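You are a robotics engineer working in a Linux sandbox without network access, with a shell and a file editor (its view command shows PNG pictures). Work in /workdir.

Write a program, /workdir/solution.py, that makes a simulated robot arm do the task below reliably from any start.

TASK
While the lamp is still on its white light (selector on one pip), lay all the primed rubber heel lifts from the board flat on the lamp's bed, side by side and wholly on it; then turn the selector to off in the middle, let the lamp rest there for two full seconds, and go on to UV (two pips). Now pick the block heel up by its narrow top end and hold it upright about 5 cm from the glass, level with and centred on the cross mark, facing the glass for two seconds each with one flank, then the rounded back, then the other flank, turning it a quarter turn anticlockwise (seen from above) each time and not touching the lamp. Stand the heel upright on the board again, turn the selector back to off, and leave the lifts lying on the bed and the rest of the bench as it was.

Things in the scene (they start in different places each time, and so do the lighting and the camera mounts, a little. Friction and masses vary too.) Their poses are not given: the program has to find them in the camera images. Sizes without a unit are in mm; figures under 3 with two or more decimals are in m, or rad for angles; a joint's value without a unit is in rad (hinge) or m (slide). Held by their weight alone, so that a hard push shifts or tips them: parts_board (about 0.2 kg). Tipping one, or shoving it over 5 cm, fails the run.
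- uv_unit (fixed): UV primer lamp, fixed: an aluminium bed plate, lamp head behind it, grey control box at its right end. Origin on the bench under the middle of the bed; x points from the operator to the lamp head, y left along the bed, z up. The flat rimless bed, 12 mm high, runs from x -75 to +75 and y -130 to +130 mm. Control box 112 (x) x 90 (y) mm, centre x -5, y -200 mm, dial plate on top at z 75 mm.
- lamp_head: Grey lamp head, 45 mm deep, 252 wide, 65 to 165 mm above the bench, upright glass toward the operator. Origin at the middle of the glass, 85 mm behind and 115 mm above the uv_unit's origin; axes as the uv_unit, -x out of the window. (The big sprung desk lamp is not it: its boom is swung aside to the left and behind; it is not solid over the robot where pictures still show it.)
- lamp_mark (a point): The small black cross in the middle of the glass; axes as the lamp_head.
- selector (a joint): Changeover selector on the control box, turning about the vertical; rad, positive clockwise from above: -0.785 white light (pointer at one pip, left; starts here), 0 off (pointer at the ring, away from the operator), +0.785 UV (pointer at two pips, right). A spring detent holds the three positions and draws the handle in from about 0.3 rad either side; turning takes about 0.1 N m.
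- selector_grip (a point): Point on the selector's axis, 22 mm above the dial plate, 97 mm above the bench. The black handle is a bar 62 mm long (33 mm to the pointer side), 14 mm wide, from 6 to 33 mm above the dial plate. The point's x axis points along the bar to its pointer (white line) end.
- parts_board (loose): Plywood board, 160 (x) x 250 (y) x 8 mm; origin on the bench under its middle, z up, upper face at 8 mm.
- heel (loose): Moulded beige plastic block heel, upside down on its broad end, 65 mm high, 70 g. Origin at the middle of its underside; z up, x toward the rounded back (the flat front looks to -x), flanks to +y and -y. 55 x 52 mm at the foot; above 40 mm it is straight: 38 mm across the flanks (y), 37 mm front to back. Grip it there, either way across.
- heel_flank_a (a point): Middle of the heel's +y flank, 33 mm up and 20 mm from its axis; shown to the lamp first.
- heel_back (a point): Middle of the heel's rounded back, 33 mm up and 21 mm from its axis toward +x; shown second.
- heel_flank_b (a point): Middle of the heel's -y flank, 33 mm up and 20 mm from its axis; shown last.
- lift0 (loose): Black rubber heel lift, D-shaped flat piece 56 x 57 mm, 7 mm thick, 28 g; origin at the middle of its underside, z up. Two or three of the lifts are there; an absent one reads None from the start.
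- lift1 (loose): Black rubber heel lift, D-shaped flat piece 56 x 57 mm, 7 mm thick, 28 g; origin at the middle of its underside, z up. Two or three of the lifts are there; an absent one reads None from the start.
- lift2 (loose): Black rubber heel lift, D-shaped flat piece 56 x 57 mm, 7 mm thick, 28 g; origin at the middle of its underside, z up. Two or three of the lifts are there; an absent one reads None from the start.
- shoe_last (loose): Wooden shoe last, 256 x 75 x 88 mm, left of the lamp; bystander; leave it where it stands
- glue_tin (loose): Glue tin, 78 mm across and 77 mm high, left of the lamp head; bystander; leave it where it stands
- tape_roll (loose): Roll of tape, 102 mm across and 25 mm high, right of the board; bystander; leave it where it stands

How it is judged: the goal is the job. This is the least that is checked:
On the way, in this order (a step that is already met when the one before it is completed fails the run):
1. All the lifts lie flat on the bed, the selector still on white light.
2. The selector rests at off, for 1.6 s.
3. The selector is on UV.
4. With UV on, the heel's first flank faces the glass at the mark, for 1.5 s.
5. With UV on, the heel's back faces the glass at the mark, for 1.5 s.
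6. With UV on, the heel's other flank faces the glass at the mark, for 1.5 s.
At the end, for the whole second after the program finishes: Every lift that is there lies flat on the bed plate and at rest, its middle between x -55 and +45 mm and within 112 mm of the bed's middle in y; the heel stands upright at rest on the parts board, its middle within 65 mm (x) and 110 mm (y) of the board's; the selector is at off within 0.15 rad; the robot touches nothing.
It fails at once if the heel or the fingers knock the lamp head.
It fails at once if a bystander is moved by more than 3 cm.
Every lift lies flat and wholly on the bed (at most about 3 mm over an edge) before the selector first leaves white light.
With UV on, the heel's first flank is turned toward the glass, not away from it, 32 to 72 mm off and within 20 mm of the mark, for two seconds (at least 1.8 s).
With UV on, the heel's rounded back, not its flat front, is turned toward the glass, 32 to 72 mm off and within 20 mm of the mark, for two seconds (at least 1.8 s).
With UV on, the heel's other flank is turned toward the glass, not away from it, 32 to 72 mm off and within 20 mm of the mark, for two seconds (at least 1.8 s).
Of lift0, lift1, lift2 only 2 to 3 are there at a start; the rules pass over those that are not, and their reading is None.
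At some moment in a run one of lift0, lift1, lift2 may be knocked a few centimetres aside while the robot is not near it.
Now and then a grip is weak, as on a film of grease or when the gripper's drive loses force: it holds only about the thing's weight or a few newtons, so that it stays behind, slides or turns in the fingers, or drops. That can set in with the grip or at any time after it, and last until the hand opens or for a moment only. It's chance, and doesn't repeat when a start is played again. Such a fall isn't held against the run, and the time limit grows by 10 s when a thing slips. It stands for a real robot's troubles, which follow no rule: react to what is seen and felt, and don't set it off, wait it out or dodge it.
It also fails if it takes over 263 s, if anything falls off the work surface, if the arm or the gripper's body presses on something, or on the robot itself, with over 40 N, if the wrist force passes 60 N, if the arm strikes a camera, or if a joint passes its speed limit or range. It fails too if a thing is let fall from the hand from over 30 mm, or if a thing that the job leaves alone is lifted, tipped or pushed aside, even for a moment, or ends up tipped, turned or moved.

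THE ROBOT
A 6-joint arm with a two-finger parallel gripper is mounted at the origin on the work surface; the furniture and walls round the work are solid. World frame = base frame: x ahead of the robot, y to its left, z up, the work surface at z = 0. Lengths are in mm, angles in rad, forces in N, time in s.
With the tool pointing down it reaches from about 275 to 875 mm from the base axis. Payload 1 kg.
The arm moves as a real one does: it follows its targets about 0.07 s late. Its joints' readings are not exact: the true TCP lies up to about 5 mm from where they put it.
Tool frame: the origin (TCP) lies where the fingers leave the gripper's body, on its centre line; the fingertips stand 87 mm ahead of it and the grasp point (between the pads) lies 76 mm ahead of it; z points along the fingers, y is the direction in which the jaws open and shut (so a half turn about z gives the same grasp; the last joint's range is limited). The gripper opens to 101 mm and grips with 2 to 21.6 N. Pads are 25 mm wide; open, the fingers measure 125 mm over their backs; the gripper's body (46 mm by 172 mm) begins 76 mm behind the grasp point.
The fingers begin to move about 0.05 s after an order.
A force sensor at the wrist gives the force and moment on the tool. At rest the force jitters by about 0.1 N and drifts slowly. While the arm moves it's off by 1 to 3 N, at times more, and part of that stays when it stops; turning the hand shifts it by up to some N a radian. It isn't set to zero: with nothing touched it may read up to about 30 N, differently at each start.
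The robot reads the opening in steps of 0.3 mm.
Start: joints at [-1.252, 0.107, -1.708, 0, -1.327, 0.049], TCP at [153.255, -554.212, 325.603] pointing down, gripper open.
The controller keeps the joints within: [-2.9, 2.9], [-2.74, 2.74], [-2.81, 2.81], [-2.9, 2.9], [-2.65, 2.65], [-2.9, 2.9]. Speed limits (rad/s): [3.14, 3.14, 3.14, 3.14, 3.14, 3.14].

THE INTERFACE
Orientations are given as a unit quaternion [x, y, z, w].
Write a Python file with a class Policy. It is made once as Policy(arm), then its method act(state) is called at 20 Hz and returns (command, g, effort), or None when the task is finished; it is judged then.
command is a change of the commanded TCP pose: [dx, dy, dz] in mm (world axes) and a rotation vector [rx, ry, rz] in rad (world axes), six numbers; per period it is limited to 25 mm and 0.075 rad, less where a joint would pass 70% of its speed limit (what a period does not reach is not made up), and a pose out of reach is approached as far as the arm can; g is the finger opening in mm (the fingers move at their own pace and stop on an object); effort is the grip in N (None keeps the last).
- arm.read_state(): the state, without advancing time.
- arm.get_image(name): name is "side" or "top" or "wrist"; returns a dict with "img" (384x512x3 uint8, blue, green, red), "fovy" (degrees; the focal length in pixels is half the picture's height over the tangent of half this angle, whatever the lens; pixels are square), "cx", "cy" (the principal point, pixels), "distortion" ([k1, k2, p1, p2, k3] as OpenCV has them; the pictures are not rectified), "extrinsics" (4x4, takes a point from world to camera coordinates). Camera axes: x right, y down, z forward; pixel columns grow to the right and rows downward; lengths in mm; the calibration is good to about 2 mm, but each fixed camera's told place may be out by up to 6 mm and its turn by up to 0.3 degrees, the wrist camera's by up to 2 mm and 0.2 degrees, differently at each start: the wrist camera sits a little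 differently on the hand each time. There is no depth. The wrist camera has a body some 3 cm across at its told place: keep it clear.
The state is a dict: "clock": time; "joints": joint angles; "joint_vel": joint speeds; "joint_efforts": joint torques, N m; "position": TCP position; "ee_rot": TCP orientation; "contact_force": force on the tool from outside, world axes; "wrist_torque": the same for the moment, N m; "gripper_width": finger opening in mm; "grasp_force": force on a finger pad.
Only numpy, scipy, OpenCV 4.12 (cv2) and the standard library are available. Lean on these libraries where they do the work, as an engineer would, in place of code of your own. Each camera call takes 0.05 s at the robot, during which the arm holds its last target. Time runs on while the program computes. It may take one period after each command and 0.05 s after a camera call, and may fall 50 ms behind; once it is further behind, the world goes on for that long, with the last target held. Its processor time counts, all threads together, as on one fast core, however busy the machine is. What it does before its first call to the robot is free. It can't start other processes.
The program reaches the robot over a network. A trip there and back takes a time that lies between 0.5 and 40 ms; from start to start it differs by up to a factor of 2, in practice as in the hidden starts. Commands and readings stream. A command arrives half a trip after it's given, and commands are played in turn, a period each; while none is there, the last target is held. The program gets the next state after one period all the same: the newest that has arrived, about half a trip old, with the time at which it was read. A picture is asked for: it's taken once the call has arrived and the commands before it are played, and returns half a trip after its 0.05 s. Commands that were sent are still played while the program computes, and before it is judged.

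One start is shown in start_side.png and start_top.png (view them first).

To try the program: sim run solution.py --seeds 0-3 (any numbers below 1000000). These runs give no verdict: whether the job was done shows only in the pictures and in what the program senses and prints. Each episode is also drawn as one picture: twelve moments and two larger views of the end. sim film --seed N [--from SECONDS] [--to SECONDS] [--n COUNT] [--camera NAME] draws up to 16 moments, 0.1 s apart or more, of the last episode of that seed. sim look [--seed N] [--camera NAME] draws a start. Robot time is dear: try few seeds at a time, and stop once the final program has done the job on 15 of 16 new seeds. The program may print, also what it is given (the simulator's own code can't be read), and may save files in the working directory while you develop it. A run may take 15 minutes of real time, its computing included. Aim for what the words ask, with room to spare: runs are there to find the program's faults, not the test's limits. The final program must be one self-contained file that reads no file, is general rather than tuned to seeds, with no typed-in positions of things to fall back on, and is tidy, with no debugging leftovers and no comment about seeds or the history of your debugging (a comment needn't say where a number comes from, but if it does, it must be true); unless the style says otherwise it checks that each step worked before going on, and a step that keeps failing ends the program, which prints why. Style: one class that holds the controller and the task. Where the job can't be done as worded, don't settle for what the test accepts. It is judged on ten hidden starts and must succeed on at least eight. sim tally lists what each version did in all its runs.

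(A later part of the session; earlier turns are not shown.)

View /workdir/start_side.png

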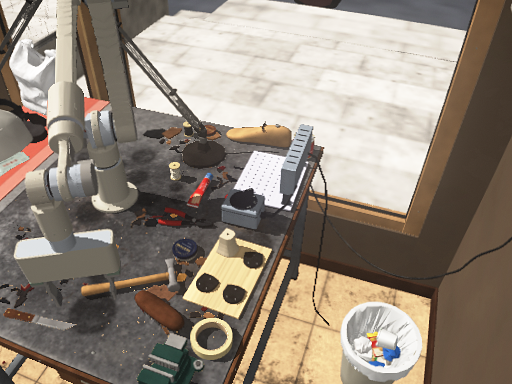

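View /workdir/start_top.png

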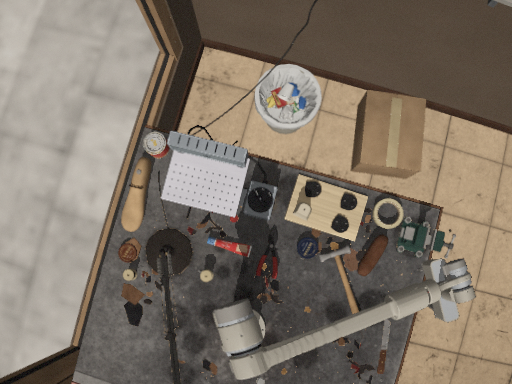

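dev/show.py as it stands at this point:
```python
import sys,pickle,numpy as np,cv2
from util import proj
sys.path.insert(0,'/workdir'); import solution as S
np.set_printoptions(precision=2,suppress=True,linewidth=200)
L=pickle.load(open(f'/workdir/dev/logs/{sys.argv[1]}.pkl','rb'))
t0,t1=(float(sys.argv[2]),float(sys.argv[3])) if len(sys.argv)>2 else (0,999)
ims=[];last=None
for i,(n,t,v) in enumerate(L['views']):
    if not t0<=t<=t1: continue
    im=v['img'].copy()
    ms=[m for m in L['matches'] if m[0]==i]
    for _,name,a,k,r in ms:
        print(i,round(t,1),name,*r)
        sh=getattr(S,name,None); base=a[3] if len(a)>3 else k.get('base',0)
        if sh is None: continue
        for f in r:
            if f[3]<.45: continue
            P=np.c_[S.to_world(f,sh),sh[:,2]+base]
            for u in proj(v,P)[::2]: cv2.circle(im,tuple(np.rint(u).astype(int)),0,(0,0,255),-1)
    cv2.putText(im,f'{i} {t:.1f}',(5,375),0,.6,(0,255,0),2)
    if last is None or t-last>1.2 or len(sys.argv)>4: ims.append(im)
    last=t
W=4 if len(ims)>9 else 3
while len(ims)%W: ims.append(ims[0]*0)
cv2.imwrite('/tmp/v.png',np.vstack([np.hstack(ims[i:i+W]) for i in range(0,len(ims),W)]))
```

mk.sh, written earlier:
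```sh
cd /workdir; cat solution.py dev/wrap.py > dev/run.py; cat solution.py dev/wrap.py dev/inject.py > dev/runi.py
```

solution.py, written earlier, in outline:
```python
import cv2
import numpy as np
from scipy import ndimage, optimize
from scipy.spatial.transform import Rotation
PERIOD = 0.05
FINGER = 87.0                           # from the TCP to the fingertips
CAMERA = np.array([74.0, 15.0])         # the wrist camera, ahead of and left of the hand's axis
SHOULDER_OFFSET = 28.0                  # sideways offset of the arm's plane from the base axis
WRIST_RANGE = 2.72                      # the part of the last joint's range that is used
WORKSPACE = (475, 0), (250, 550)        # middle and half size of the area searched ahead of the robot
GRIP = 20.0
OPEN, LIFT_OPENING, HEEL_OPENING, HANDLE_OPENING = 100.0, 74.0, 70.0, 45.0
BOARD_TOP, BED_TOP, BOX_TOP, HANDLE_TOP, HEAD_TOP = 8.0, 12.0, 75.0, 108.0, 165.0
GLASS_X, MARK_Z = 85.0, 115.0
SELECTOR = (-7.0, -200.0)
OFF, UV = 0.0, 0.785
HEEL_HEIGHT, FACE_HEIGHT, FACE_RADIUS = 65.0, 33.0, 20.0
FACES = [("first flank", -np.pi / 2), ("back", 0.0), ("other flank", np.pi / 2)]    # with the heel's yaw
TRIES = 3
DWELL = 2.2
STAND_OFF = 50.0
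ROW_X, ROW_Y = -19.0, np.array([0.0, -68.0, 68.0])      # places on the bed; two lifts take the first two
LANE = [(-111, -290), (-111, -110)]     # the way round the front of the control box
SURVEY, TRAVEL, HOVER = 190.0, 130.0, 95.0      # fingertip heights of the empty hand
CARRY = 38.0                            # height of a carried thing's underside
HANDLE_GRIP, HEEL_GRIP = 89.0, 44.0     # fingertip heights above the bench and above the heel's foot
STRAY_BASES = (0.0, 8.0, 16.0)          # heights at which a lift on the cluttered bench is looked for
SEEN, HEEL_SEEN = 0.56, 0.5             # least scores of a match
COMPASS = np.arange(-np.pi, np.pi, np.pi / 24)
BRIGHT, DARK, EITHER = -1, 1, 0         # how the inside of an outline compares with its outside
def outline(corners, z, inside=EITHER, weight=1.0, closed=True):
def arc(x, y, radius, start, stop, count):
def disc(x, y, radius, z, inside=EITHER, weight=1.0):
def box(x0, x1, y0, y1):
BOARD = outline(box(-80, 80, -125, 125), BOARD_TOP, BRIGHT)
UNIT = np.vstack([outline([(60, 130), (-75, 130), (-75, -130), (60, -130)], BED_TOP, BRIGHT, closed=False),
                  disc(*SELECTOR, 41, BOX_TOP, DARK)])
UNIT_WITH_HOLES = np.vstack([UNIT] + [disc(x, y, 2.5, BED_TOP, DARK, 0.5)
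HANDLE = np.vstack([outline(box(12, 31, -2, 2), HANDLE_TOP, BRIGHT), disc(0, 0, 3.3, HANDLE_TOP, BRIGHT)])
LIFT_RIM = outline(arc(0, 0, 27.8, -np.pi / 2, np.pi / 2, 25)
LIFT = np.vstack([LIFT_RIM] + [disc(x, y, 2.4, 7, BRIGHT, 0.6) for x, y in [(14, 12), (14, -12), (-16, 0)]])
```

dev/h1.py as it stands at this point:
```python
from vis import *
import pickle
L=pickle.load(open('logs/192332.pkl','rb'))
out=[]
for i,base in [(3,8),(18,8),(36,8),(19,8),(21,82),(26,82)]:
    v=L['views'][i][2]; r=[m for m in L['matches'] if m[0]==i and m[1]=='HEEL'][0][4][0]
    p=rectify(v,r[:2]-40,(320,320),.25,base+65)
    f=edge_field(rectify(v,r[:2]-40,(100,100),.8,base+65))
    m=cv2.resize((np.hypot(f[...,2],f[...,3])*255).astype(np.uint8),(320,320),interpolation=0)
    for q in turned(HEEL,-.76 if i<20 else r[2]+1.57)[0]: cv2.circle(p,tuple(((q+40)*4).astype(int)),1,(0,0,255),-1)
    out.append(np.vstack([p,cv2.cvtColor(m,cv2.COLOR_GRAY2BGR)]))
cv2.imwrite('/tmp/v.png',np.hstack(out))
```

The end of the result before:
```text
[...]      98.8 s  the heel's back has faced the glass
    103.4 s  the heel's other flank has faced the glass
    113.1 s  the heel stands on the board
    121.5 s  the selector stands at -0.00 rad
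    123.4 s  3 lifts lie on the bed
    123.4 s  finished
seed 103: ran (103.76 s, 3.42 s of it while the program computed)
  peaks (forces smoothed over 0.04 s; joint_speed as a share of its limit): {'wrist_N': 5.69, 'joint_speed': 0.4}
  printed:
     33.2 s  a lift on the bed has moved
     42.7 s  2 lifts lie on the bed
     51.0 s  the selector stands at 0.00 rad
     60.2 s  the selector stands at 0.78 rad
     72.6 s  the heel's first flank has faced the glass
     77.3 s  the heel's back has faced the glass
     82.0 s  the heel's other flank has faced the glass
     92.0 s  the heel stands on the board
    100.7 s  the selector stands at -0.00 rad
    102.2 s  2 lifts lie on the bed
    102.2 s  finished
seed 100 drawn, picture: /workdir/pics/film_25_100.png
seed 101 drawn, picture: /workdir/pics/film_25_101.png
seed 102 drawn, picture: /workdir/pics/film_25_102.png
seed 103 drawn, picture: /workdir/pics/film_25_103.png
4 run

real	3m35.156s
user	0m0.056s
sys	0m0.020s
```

```bash
cd /workdir; cat > dev/verify.py <<'E'
import sys,subprocess,glob,cv2,numpy as np,os
rows=[]
for a in sys.argv[1:]:
    seed,t1,t3=a.split(':')
    o=subprocess.run(f'sim film --seed {seed} --from {float(t1)-1.1} --to {float(t3)-1.1} --n 3 --camera wrist',shell=True,capture_output=True,text=True).stdout
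    im=cv2.imread(o.split('picture:')[1].split()[0]); h=270
    im=cv2.resize(im,(int(im.shape[1]*h/im.shape[0]),h))[:, :1080]
    f=cv2.imread(max(glob.glob(f'pics/film_*_{seed}.png'),key=os.path.getmtime))[675:]
    r=np.hstack([im,cv2.resize(f[:,:600],(360,h)),cv2.resize(f[120:330,720:1080],(463,h))]); cv2.putText(r,seed,(5,260),0,.8,(0,255,0),2); rows.append(r)
cv2.imwrite('/tmp/v.png',np.vstack(rows))
E
python3 dev/verify.py 100:76.7:86.1 101:88.1:97.4 102:94.2:103.4 103:72.6:82.0
```

View /tmp/v.png

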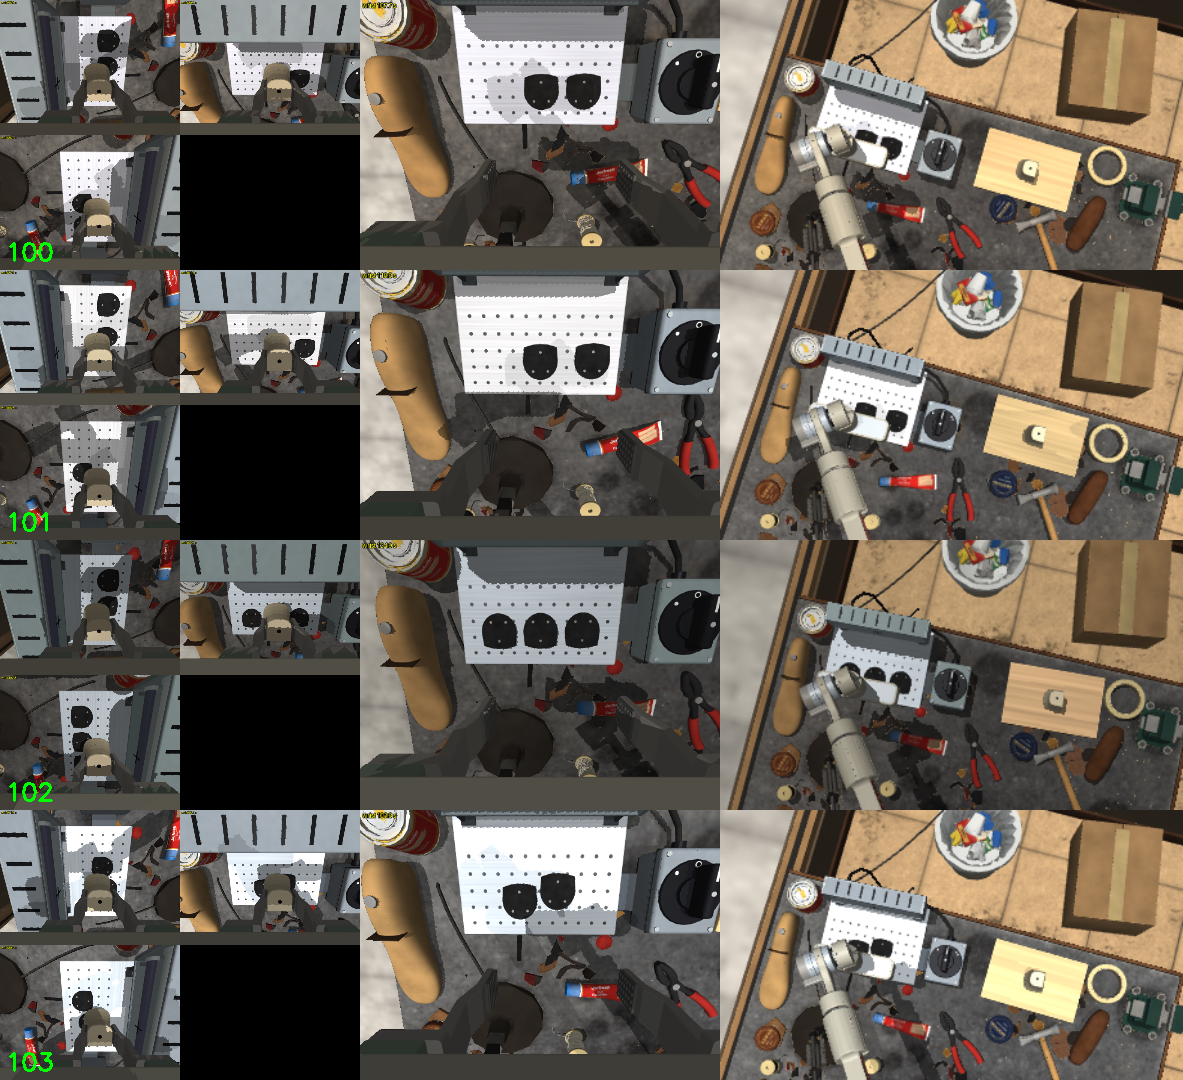

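```bash
cd /workdir; python3 - <<'E'
s=open('dev/verify.py').read()
s=s.replace("im=cv2.resize(im,(int(im.shape[1]*h/im.shape[0]),h))[:, :1080]","H,W=im.shape[0]//2,im.shape[1]//2; im=np.hstack([cv2.resize(q,(360,h),interpolation=cv2.INTER_AREA) for q in (im[:H,:W],im[:H,W:],im[H:,:W])])")
open('dev/verify.py','w').write(s)
E
sim run solution.py --seeds 104-107;  sim run solution.py --seeds 108-111
```

```text
seed 104: ran (104.43 s, 3.57 s of it while the program computed)
  peaks (forces smoothed over 0.04 s; joint_speed as a share of its limit): {'wrist_N': 6.04, 'joint_speed': 0.44}
  printed:
     33.9 s  a lift on the bed has moved
     43.2 s  2 lifts lie on the bed
     51.4 s  the selector stands at -0.00 rad
     60.6 s  the selector stands at 0.79 rad
     73.4 s  the heel's first flank has faced the glass
     78.0 s  the heel's back has faced the glass
     82.6 s  the heel's other flank has faced the glass
     92.7 s  the heel stands on the board
    101.4 s  the selector stands at -0.01 rad
    102.9 s  2 lifts lie on the bed
    102.9 s  finished
seed 105: ran (138.78 s, 4.05 s of it while the program computed)
  peaks (forces smoothed over 0.04 s; joint_speed as a share of its limit): {'wrist_N': 5.75, 'joint_speed': 0.38}
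  printed:
     34.4 s  a lift on the bed has moved
     77.8 s  3 lifts lie on the bed
     87.0 s  the selector stands at -0.00 rad
     96.6 s  the selector stands at 0.78 rad
    108.2 s  the heel's first flank has faced the glass
    112.9 s  the heel's back has faced the glass
    117.6 s  the heel's other flank has faced the glass
    127.1 s  the heel stands on the board
    135.3 s  the selector stands at -0.00 rad
    137.3 s  3 lifts lie on the bed
    137.3 s  finished
seed 106: ran (119.58 s, 4.19 s of it while the program computed)
  peaks (forces smoothed over 0.04 s; joint_speed as a share of its limit): {'wrist_N': 5.7, 'joint_speed': 0.39}
  printed:
     49.8 s  a lift on the bed has moved
     58.3 s  3 lifts lie on the bed
     66.6 s  the selector stands at 0.01 rad
     75.8 s  the selector stands at 0.79 rad
     88.9 s  the heel's first flank has faced the glass
     93.5 s  the heel's back has faced the glass
     98.1 s  the heel's other flank has faced the glass
    108.0 s  the heel stands on the board
    116.6 s  the selector stands at -0.00 rad
    118.1 s  3 lifts lie on the bed
    118.1 s  finished
seed 107: ran (102.35 s, 3.58 s of it while the program computed)
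  peaks (forces smoothed over 0.04 s; joint_speed as a share of its limit): {'wrist_N': 5.1, 'joint_speed': 0.42}
  printed:
     41.5 s  2 lifts lie on the bed
     49.7 s  the selector stands at 0.00 rad
     58.8 s  the selector stands at 0.78 rad
     71.6 s  the heel's first flank has faced the glass
     76.2 s  the heel's back has faced the glass
     80.8 s  the heel's other flank has faced the glass
     90.7 s  the heel stands on the board
     99.4 s  the selector stands at -0.00 rad
    100.8 s  2 lifts lie on the bed
    100.8 s  finished
seed 104 drawn, picture: /workdir/pics/film_29_104.png
seed 105 drawn, picture: /workdir/pics/film_29_105.png
seed 106 drawn, picture: /workdir/pics/film_29_106.png
seed 107 drawn, picture: /workdir/pics/film_29_107.png
4 run
seed 108: ran (122.55 s, 4.0 s of it while the program computed)
  peaks (forces smoothed over 0.04 s; joint_speed as a share of its limit): {'wrist_N': 6.57, 'joint_speed': 0.42}
  printed:
     35.9 s  a lift on the bed has moved
     52.0 s  a lift on the bed has moved
     61.2 s  3 lifts lie on the bed
     69.4 s  the selector stands at 0.00 rad
     78.5 s  the selector stands at 0.79 rad
     91.7 s  the heel's first flank has faced the glass
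     96.4 s  the heel's back has faced the glass
    101.0 s  the heel's other flank has faced the glass
    111.0 s  the heel stands on the board
    119.5 s  the selector stands at 0.00 rad
    121.0 s  3 lifts lie on the bed
    121.0 s  finished
seed 109: ran (100.91 s, 3.5 s of it while the program computed)
  peaks (forces smoothed over 0.04 s; joint_speed as a share of its limit): {'wrist_N': 5.26, 'joint_speed': 0.43}
  printed:
     40.7 s  2 lifts lie on the bed
     48.8 s  the selector stands at 0.00 rad
     58.0 s  the selector stands at 0.79 rad
     70.5 s  the heel's first flank has faced the glass
     75.1 s  the heel's back has faced the glass
     79.7 s  the heel's other flank has faced the glass
     89.1 s  the heel stands on the board
     97.8 s  the selector stands at -0.00 rad
     99.3 s  2 lifts lie on the bed
     99.3 s  finished
seed 110: ran (86.38 s, 5.26 s of it while the program computed)
  peaks (forces smoothed over 0.04 s; joint_speed as a share of its limit): {'wrist_N': 5.17, 'joint_speed': 0.45}
  printed:
     47.7 s  the lift is not where it was seen
     70.2 s  the lift is not where it was seen
     84.7 s  giving up: a lift is missing
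seed 111: ran (104.14 s, 3.44 s of it while the program computed)
  peaks (forces smoothed over 0.04 s; joint_speed as a share of its limit): {'wrist_N': 6.87, 'joint_speed': 0.43}
  printed:
     42.1 s  2 lifts lie on the bed
     50.5 s  the selector stands at -0.00 rad
     59.7 s  the selector stands at 0.79 rad
     72.9 s  the heel's first flank has faced the glass
     77.6 s  the heel's back has faced the glass
     82.3 s  the heel's other flank has faced the glass
     92.3 s  the heel stands on the board
    101.2 s  the selector stands at -0.01 rad
    102.6 s  2 lifts lie on the bed
    102.6 s  finished
seed 108 drawn, picture: /workdir/pics/film_33_108.png
seed 109 drawn, picture: /workdir/pics/film_33_109.png
seed 110 drawn, picture: /workdir/pics/film_33_110.png
seed 111 drawn, picture: /workdir/pics/film_33_111.png
4 run
```

```bash
cd /workdir; cp solution.py dev/v3.py; sh dev/mk.sh; sim run dev/run.py --seeds 108,110
```

View /workdir/pics/film_33_110.png

```text
seed 108: ran (121.96 s, 3.46 s of it while the program computed)
  peaks (forces smoothed over 0.04 s; joint_speed as a share of its limit): {'wrist_N': 6.58, 'joint_speed': 0.42}
  printed:
    tag 819211
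     35.0 s  a lift on the bed has moved
     51.3 s  a lift on the bed has moved
     60.4 s  3 lifts lie on the bed
     68.6 s  the selector stands at 0.00 rad
     77.7 s  the selector stands at 0.79 rad
     90.8 s  the heel's first flank has faced the glass
     95.5 s  the heel's back has faced the glass
    100.2 s  the heel's other flank has faced the glass
    110.1 s  the heel stands on the board
    118.8 s  the selector stands at -0.00 rad
    120.3 s  3 lifts lie on the bed
    120.3 s  finished
seed 110: ran (140.07 s, 7.8 s of it while the program computed)
  peaks (forces smoothed over 0.04 s; joint_speed as a share of its limit): {'wrist_N': 6.42, 'joint_speed': 0.45}
  printed:
    tag 897193
     33.5 s  the lift slipped out of the fingers
     72.2 s  the lift is not where it was seen
     82.2 s  the lift is not where it was seen
     90.5 s  the lift is not where it was seen
     99.2 s  the lift is not where it was seen
    109.6 s  the lift is not where it was seen
    119.5 s  the lift is not where it was seen
    128.4 s  the lift is not where it was seen
    138.5 s  the lift is not where it was seen
    138.5 s  giving up: the lifts could not all be laid on the bed
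seed 108 drawn, picture: /workdir/pics/film_35_108.png
seed 110 drawn, picture: /workdir/pics/film_35_110.png
2 run
```

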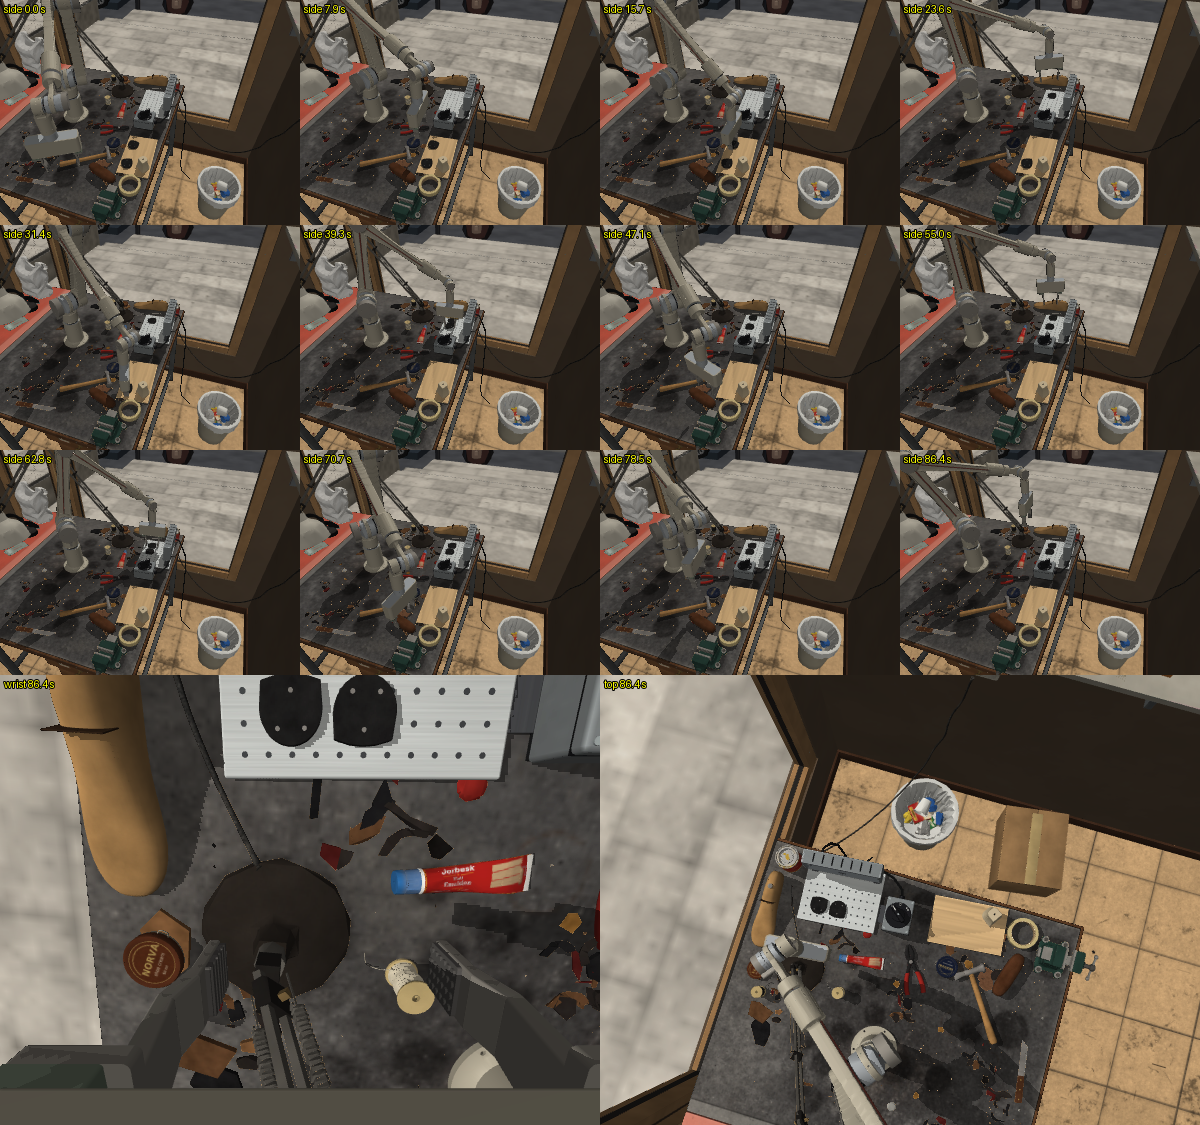

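```bash
cd /workdir/dev; python3 show.py 819211 0 61 | grep -v HEEL| cut -c1-170; cp /tmp/v.png /tmp/v2.png;  python3 show.py 897193 10 85 | grep -v HEEL| cut -c1-170
```

View /tmp/v.png

```text
0 0.0 UNIT [469.91 123.84  -0.16   0.84]
0 0.0 BOARD [ 401.22 -299.38   -0.28    0.89]
1 4.6 UNIT_WITH_HOLES [470.68 125.66  -0.17   0.71]
2 7.1 BOARD [ 396.61 -296.06   -0.28    0.72]
5 10.6 LIFT [ 375.89 -217.73   -1.84    0.89] [ 344.25 -343.92   -2.16    0.85] [ 452.55 -232.92   -1.95    0.88] [ 556.52 -190.33    1.31    0.46]
6 12.1 LIFT [ 455.8  -232.     -1.96    0.89]
7 27.6 LIFT [462.14 194.39   2.98   0.89] [390.31 -16.46  -0.13   0.41] [595.69 290.53  -3.1    0.38] [595.92 190.36  -1.85   0.36]
8 30.0 LIFT [ 375.87 -217.7    -1.84    0.89] [ 344.26 -343.91   -2.16    0.85] [ 481.53 -166.05   -2.7     0.43] [ 285.46 -305.07    0.45    0.41]
9 31.3 LIFT [ 377.82 -216.23   -1.84    0.89]
10 35.0 LIFT [461.78 191.39   2.94   0.84] [558.07 -35.85  -1.85   0.59] [572.77 263.55  -2.59   0.43]
11 43.8 LIFT [462.1  194.4    2.98   0.9 ] [451.39 128.04   2.97   0.9 ] [390.2  -16.66  -0.17   0.42] [595.76 290.26  -3.08   0.36]
12 46.1 LIFT [ 344.26 -343.84   -2.16    0.85] [ 481.74 -165.96   -2.7     0.43] [ 285.32 -305.22    0.43    0.41] [ 550.86 -212.44    1.87    0.37]
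13 47.6 LIFT [ 345.49 -343.35   -2.17    0.89]
14 51.3 LIFT [450.34 124.39  -3.33   0.84] [466.13 214.    -3.3    0.81] [558.69 -36.02  -1.83   0.59]
15 60.4 LIFT [466.37 216.87   2.97   0.89] [451.37 128.06   2.97   0.9 ] [440.47  61.78   2.99   0.89] [390.34 -16.61  -0.17   0.42]
5 11.7 LIFT [ 373.97 -240.76   -1.89    0.91] [ 355.02 -362.3    -1.43    0.9 ] [ 284.42 -468.6    -0.48    0.59] [ 494.23 -166.62   -0.21    0.43]
6 13.1 LIFT [ 375.5  -240.08   -1.88    0.89]
7 25.8 LIFT [462.11 194.87   2.98   0.91] [598.47 286.47   2.71   0.41] [370.3  144.94  -3.13   0.37] [344.4  -42.72  -1.87   0.35]
8 28.1 LIFT [ 355.01 -362.3    -1.43    0.9 ] [ 284.33 -468.73   -0.49    0.55] [ 494.68 -166.84   -0.26    0.43] [ 374.8  -479.28   -2.91    0.43]
9 29.8 LIFT [ 354.93 -361.97   -1.44    0.89]
10 33.5 LIFT [450.09 194.94  -3.32   0.83] [573.22 264.9   -0.39   0.51] [563.09 227.59  -1.64   0.45]
11 36.7 LIFT [462.09 194.91   2.98   0.91] [597.29 289.16  -1.8    0.42] [370.27 144.69  -3.17   0.38] [493.25 -35.18  -0.23   0.35]
12 39.5 LIFT [ 354.13 -347.61   -1.4     0.91] [ 284.44 -468.6    -0.5     0.57] [ 494.5  -166.44   -0.27    0.43] [ 374.02 -479.83    1.09    0.41]
13 41.0 LIFT [ 354.15 -347.28   -1.4     0.89]
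14 44.8 LIFT [450.05 194.89  -3.32   0.83] [572.79 264.46  -0.39   0.51] [563.13 227.51  -1.63   0.46]
15 54.7 LIFT [451.19 130.2   -0.16   0.9 ] [467.32 229.68   2.99   0.87] [597.38 288.48  -1.79   0.42] [370.56 144.14  -3.22   0.37]
16 57.1 LIFT [470.32 230.73   2.97   0.86]
17 67.1 LIFT [451.09 130.08  -0.15   0.9 ] [461.77 195.35   2.98   0.9 ] [597.38 287.92  -1.8    0.41] [369.69 145.58  -3.05   0.37]
18 70.0 LIFT [ 284.32 -468.71   -0.49    0.57] [ 494.23 -166.1    -0.22    0.44] [ 374.77 -479.42   -2.92    0.41] [ 305.81 -271.76   -0.52    0.38]
19 72.2 LIFT [ 288.34 -469.76   -0.5     0.32]
19 72.2 LIFT [ 287.82 -466.69   -0.6     0.33]
19 72.2 LIFT [ 287.   -464.92   -0.69    0.35]
20 74.6 LIFT [ 274.68 -491.23   -0.52    0.46] [ 218.63 -459.01    2.62    0.36] [ 289.17 -456.89   -0.55    0.34]
20 74.6 LIFT [ 274.66 -489.81   -0.51    0.45] [ 220.39 -459.07    2.62    0.35] [ 249.19 -476.91   -0.59    0.34]
20 74.6 LIFT [ 271.82 -489.2     2.59    0.46] [ 274.97 -536.71    1.38    0.34] [ 220.44 -460.46    2.69    0.33]
21 77.7 LIFT [451.13 130.1   -0.16   0.9 ] [461.77 195.38   2.98   0.9 ] [597.3  290.19  -1.81   0.41] [369.66 145.52  -3.06   0.38]
22 80.5 LIFT [ 284.43 -468.64   -0.5     0.59] [ 494.79 -166.43   -0.27    0.43] [ 374.07 -479.77    1.1     0.41] [ 430.99 -157.29    1.31    0.39]
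23 82.2 LIFT [ 284.55 -454.97   -0.51    0.31]
23 82.2 LIFT [ 286.93 -454.94   -0.46    0.3 ]
23 82.2 LIFT [ 289.39 -455.04   -0.45    0.29]
24 83.3 LIFT [ 275.04 -491.02   -0.49    0.47] [ 216.94 -457.5     2.6     0.36] [ 247.56 -476.51   -0.58    0.35]
24 83.3 LIFT [ 274.73 -489.73   -0.49    0.46] [ 219.05 -458.75    2.63    0.37] [ 248.96 -476.53   -0.58    0.33]
24 83.3 LIFT [ 271.66 -489.53    2.58    0.44] [ 274.87 -537.19    1.35    0.35] [ 220.93 -458.35    2.64    0.35]
```

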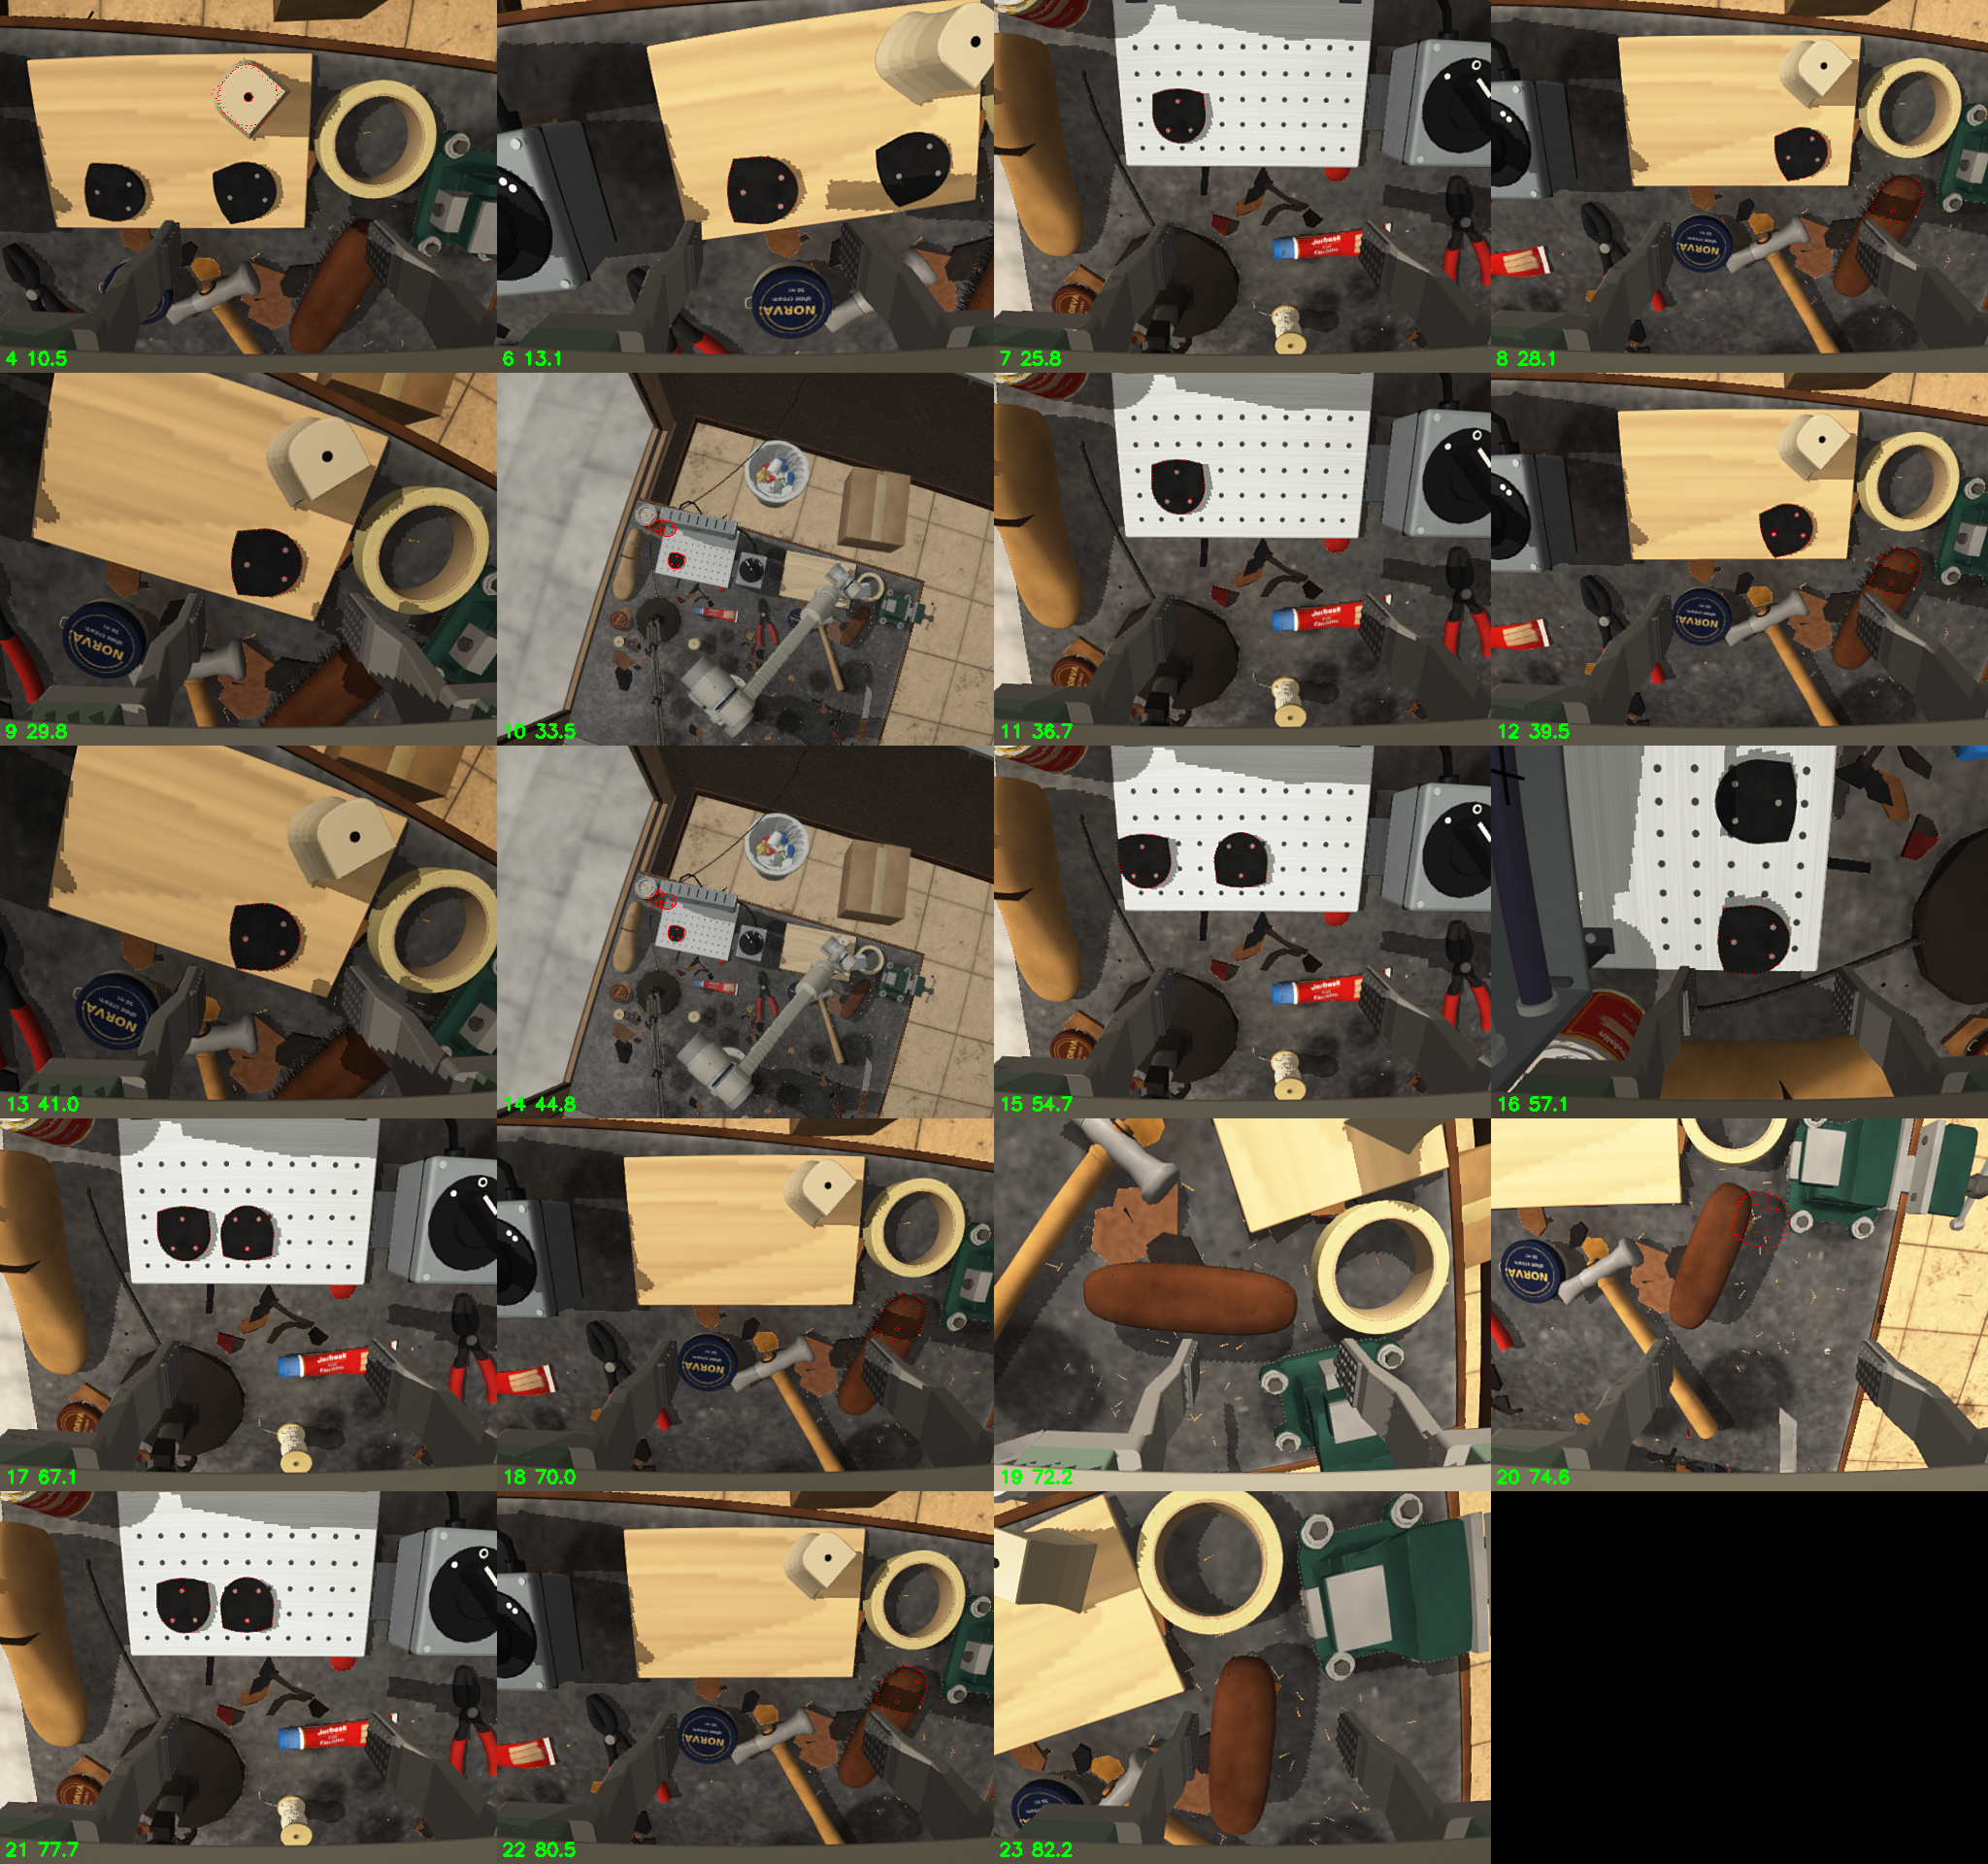

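```bash
cd /workdir/dev; cat > t4.py <<'E'
import sys,pickle,glob; sys.path.insert(0,'/workdir')
from solution import *
np.set_printoptions(precision=2,suppress=True,linewidth=200)
NAILS=np.vstack([disc(x, y, 2.4, 7, BRIGHT) for x, y in [(14, 12), (14, -12), (-16, 0)]])
rows=[];tiles=[]
for f in glob.glob('logs/*.pkl'):
    L=pickle.load(open(f,'rb'))
    for i,n,a,k,r in L['matches']:
        if n!='LIFT': continue
        cam,t,v=L['views'][i]; base=a[3] if len(a)>3 else 0
        for q in r:
            if q[3]<.47: continue
            p=rectify(v,q[:2]-15,(31,31),1,base+7).reshape(-1,3).astype(float); c=np.median(p,0)
            ns=match(v,NAILS,q,1,[q[2]],base,step=1)[0][3] if cam=='wrist' else 0
            rows.append((cam=='top',q[3],ns,(c.max()-c.min())/(c.max()+10),c.mean(),*q[:2],int(f[5:-4]),i))
R=np.array(rows); W=R[R[:,0]==0]; T=R[R[:,0]==1]
g=W[W[:,1]>.75]; print('good n',len(g),'nails',np.percentile(g[:,2],[0,1,5,50]),'sat',np.percentile(g[:,3],[50,95,99,100]),'lum',np.percentile(g[:,4],[50,95,100]))
w=W[W[:,1]<=.75]; 
for r in w[np.argsort(-w[:,1])]: print(r[1:])
print(np.sort(T[:,1]))
E
python3 t4.py
```

```text
good n 277 nails [0.79 0.83 0.88 0.92] sat [0.07 0.35 0.4  0.43] lum [28.33 58.73 68.33]
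[     0.72      0.83      0.03     19.33    305.64    -37.14 314338.       10.  ]
[     0.72      0.86      0.02     31.33    304.93    -47.22 314338.        7.  ]
[     0.71      0.79      0.1      29.      323.49     67.83 420807.       19.  ]
[     0.7       0.9       0.02     31.33    304.72    -48.14 314338.        7.  ]
[     0.69      0.74      0.03     28.33    305.2     -47.04 314338.        8.  ]
[     0.68      0.8       0.07     29.33    325.61     73.04 420807.       21.  ]
[     0.67      0.86      0.04     12.33    326.9      73.36 420807.       22.  ]
[     0.67      0.75      0.02     31.33    305.13    -46.58 314338.        7.  ]
[     0.65      0.81      0.03     19.67    304.21    -35.62 314338.       10.  ]
[     0.63      0.57      0.03     28.33    473.59    201.79 794014.       20.  ]
[     0.62      0.57      0.03     28.33    474.99    201.51 794014.       20.  ]
[     0.6       0.59      0.05     28.      307.12    -46.24 314338.        8.  ]
[     0.59      0.82      0.04     12.33    329.14     73.52 420807.       22.  ]
[     0.59      0.14      0.56     32.33    284.17   -468.61 897193.       42.  ]
[     0.59      0.13      0.56     35.67    284.42   -468.6  897193.        5.  ]
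[     0.59      0.54      0.03     28.33    476.27    201.44 794014.       20.  ]
[     0.59      0.12      0.56     32.33    284.36   -468.73 897193.       34.  ]
[     0.59      0.21      0.55     33.      284.43   -468.64 897193.       22.  ]
[     0.59      0.81      0.03     28.67    303.27    -47.78 314338.        8.  ]
[     0.58      0.14      0.56     32.33    284.23   -468.62 897193.       30.  ]
[     0.58      0.25      0.54     32.67    284.39   -468.75 897193.       46.  ]
[     0.58      0.12      0.55     33.      284.43   -468.66 897193.       38.  ]
[     0.58      0.2       0.55     31.67    284.15   -468.63 897193.       26.  ]
[     0.57      0.22      0.55     35.      284.44   -468.6  897193.       12.  ]
[     0.57      0.18      0.55     31.67    284.32   -468.71 897193.       18.  ]
[     0.56      0.38      0.07     19.      349.42   -110.83 823719.        8.  ]
[     0.55      0.15      0.56     34.      284.33   -468.73 897193.        8.  ]
[     0.54      0.66      0.09     12.      327.16     67.27 420807.       20.  ]
[     0.51      0.7       0.03     20.33    303.64    -35.18 314338.       10.  ]
[     0.51      0.51      0.57     38.      596.09    286.38 724682.        7.  ]
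[     0.5       0.12      0.08     36.      266.74     68.54 794014.       19.  ]
[     0.5       0.14      0.34     15.67    522.83   -315.01 623750.        3.  ]
[     0.5       0.11      0.34     21.      530.36   -286.97 623750.        6.  ]
[     0.5       0.16      0.51     34.33    538.      327.88 774064.        8.  ]
[     0.49      0.11      0.51     37.33    538.29    328.24 774064.       11.  ]
[     0.49      0.11      0.5      32.33    538.73    328.01 774064.        5.  ]
[     0.49      0.14      0.08     36.      264.49     67.51 794014.       19.  ]
[     0.49      0.14      0.51     37.33    538.15    327.86 774064.       43.  ]
[     0.48      0.22      0.29     99.      350.97   -340.9  420807.        5.  ]
[     0.48      0.31      0.01     63.67    563.13     36.72 420807.       15.  ]
[     0.48      0.22      0.29     87.      350.98   -340.76 420807.       12.  ]
[     0.48      0.3       0.08     36.      261.64     67.35 794014.       19.  ]
[     0.47      0.22      0.29     81.67    350.95   -340.62 420807.       16.  ]
[     0.47      0.19      0.08     13.      334.63     73.3  420807.       22.  ]
[     0.47      0.23      0.28     91.      351.01   -340.62 420807.        8.  ]
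[     0.47      0.15      0.11     57.      274.83   -491.4  897193.       36.  ]
[     0.47      0.26      0.11     41.      483.23   -164.75 623750.        6.  ]
[     0.47      0.13      0.11     57.      274.68   -489.8  897193.       36.  ]
[     0.47      0.28      0.1      39.33    483.42   -164.69 623750.        9.  ]
[0.5  0.51 0.51 0.51 0.59 0.59 0.66 0.68 0.7  0.71 0.71 0.71 0.72 0.73 0.75 0.75 0.76 0.77 0.81 0.81 0.82 0.82 0.82 0.82 0.82 0.82 0.83 0.83 0.83 0.83 0.83 0.83 0.83 0.83 0.83 0.84 0.84 0.84 0.84
 0.84 0.84 0.85 0.85 0.85 0.85 0.85 0.85 0.85 0.86 0.86]
```

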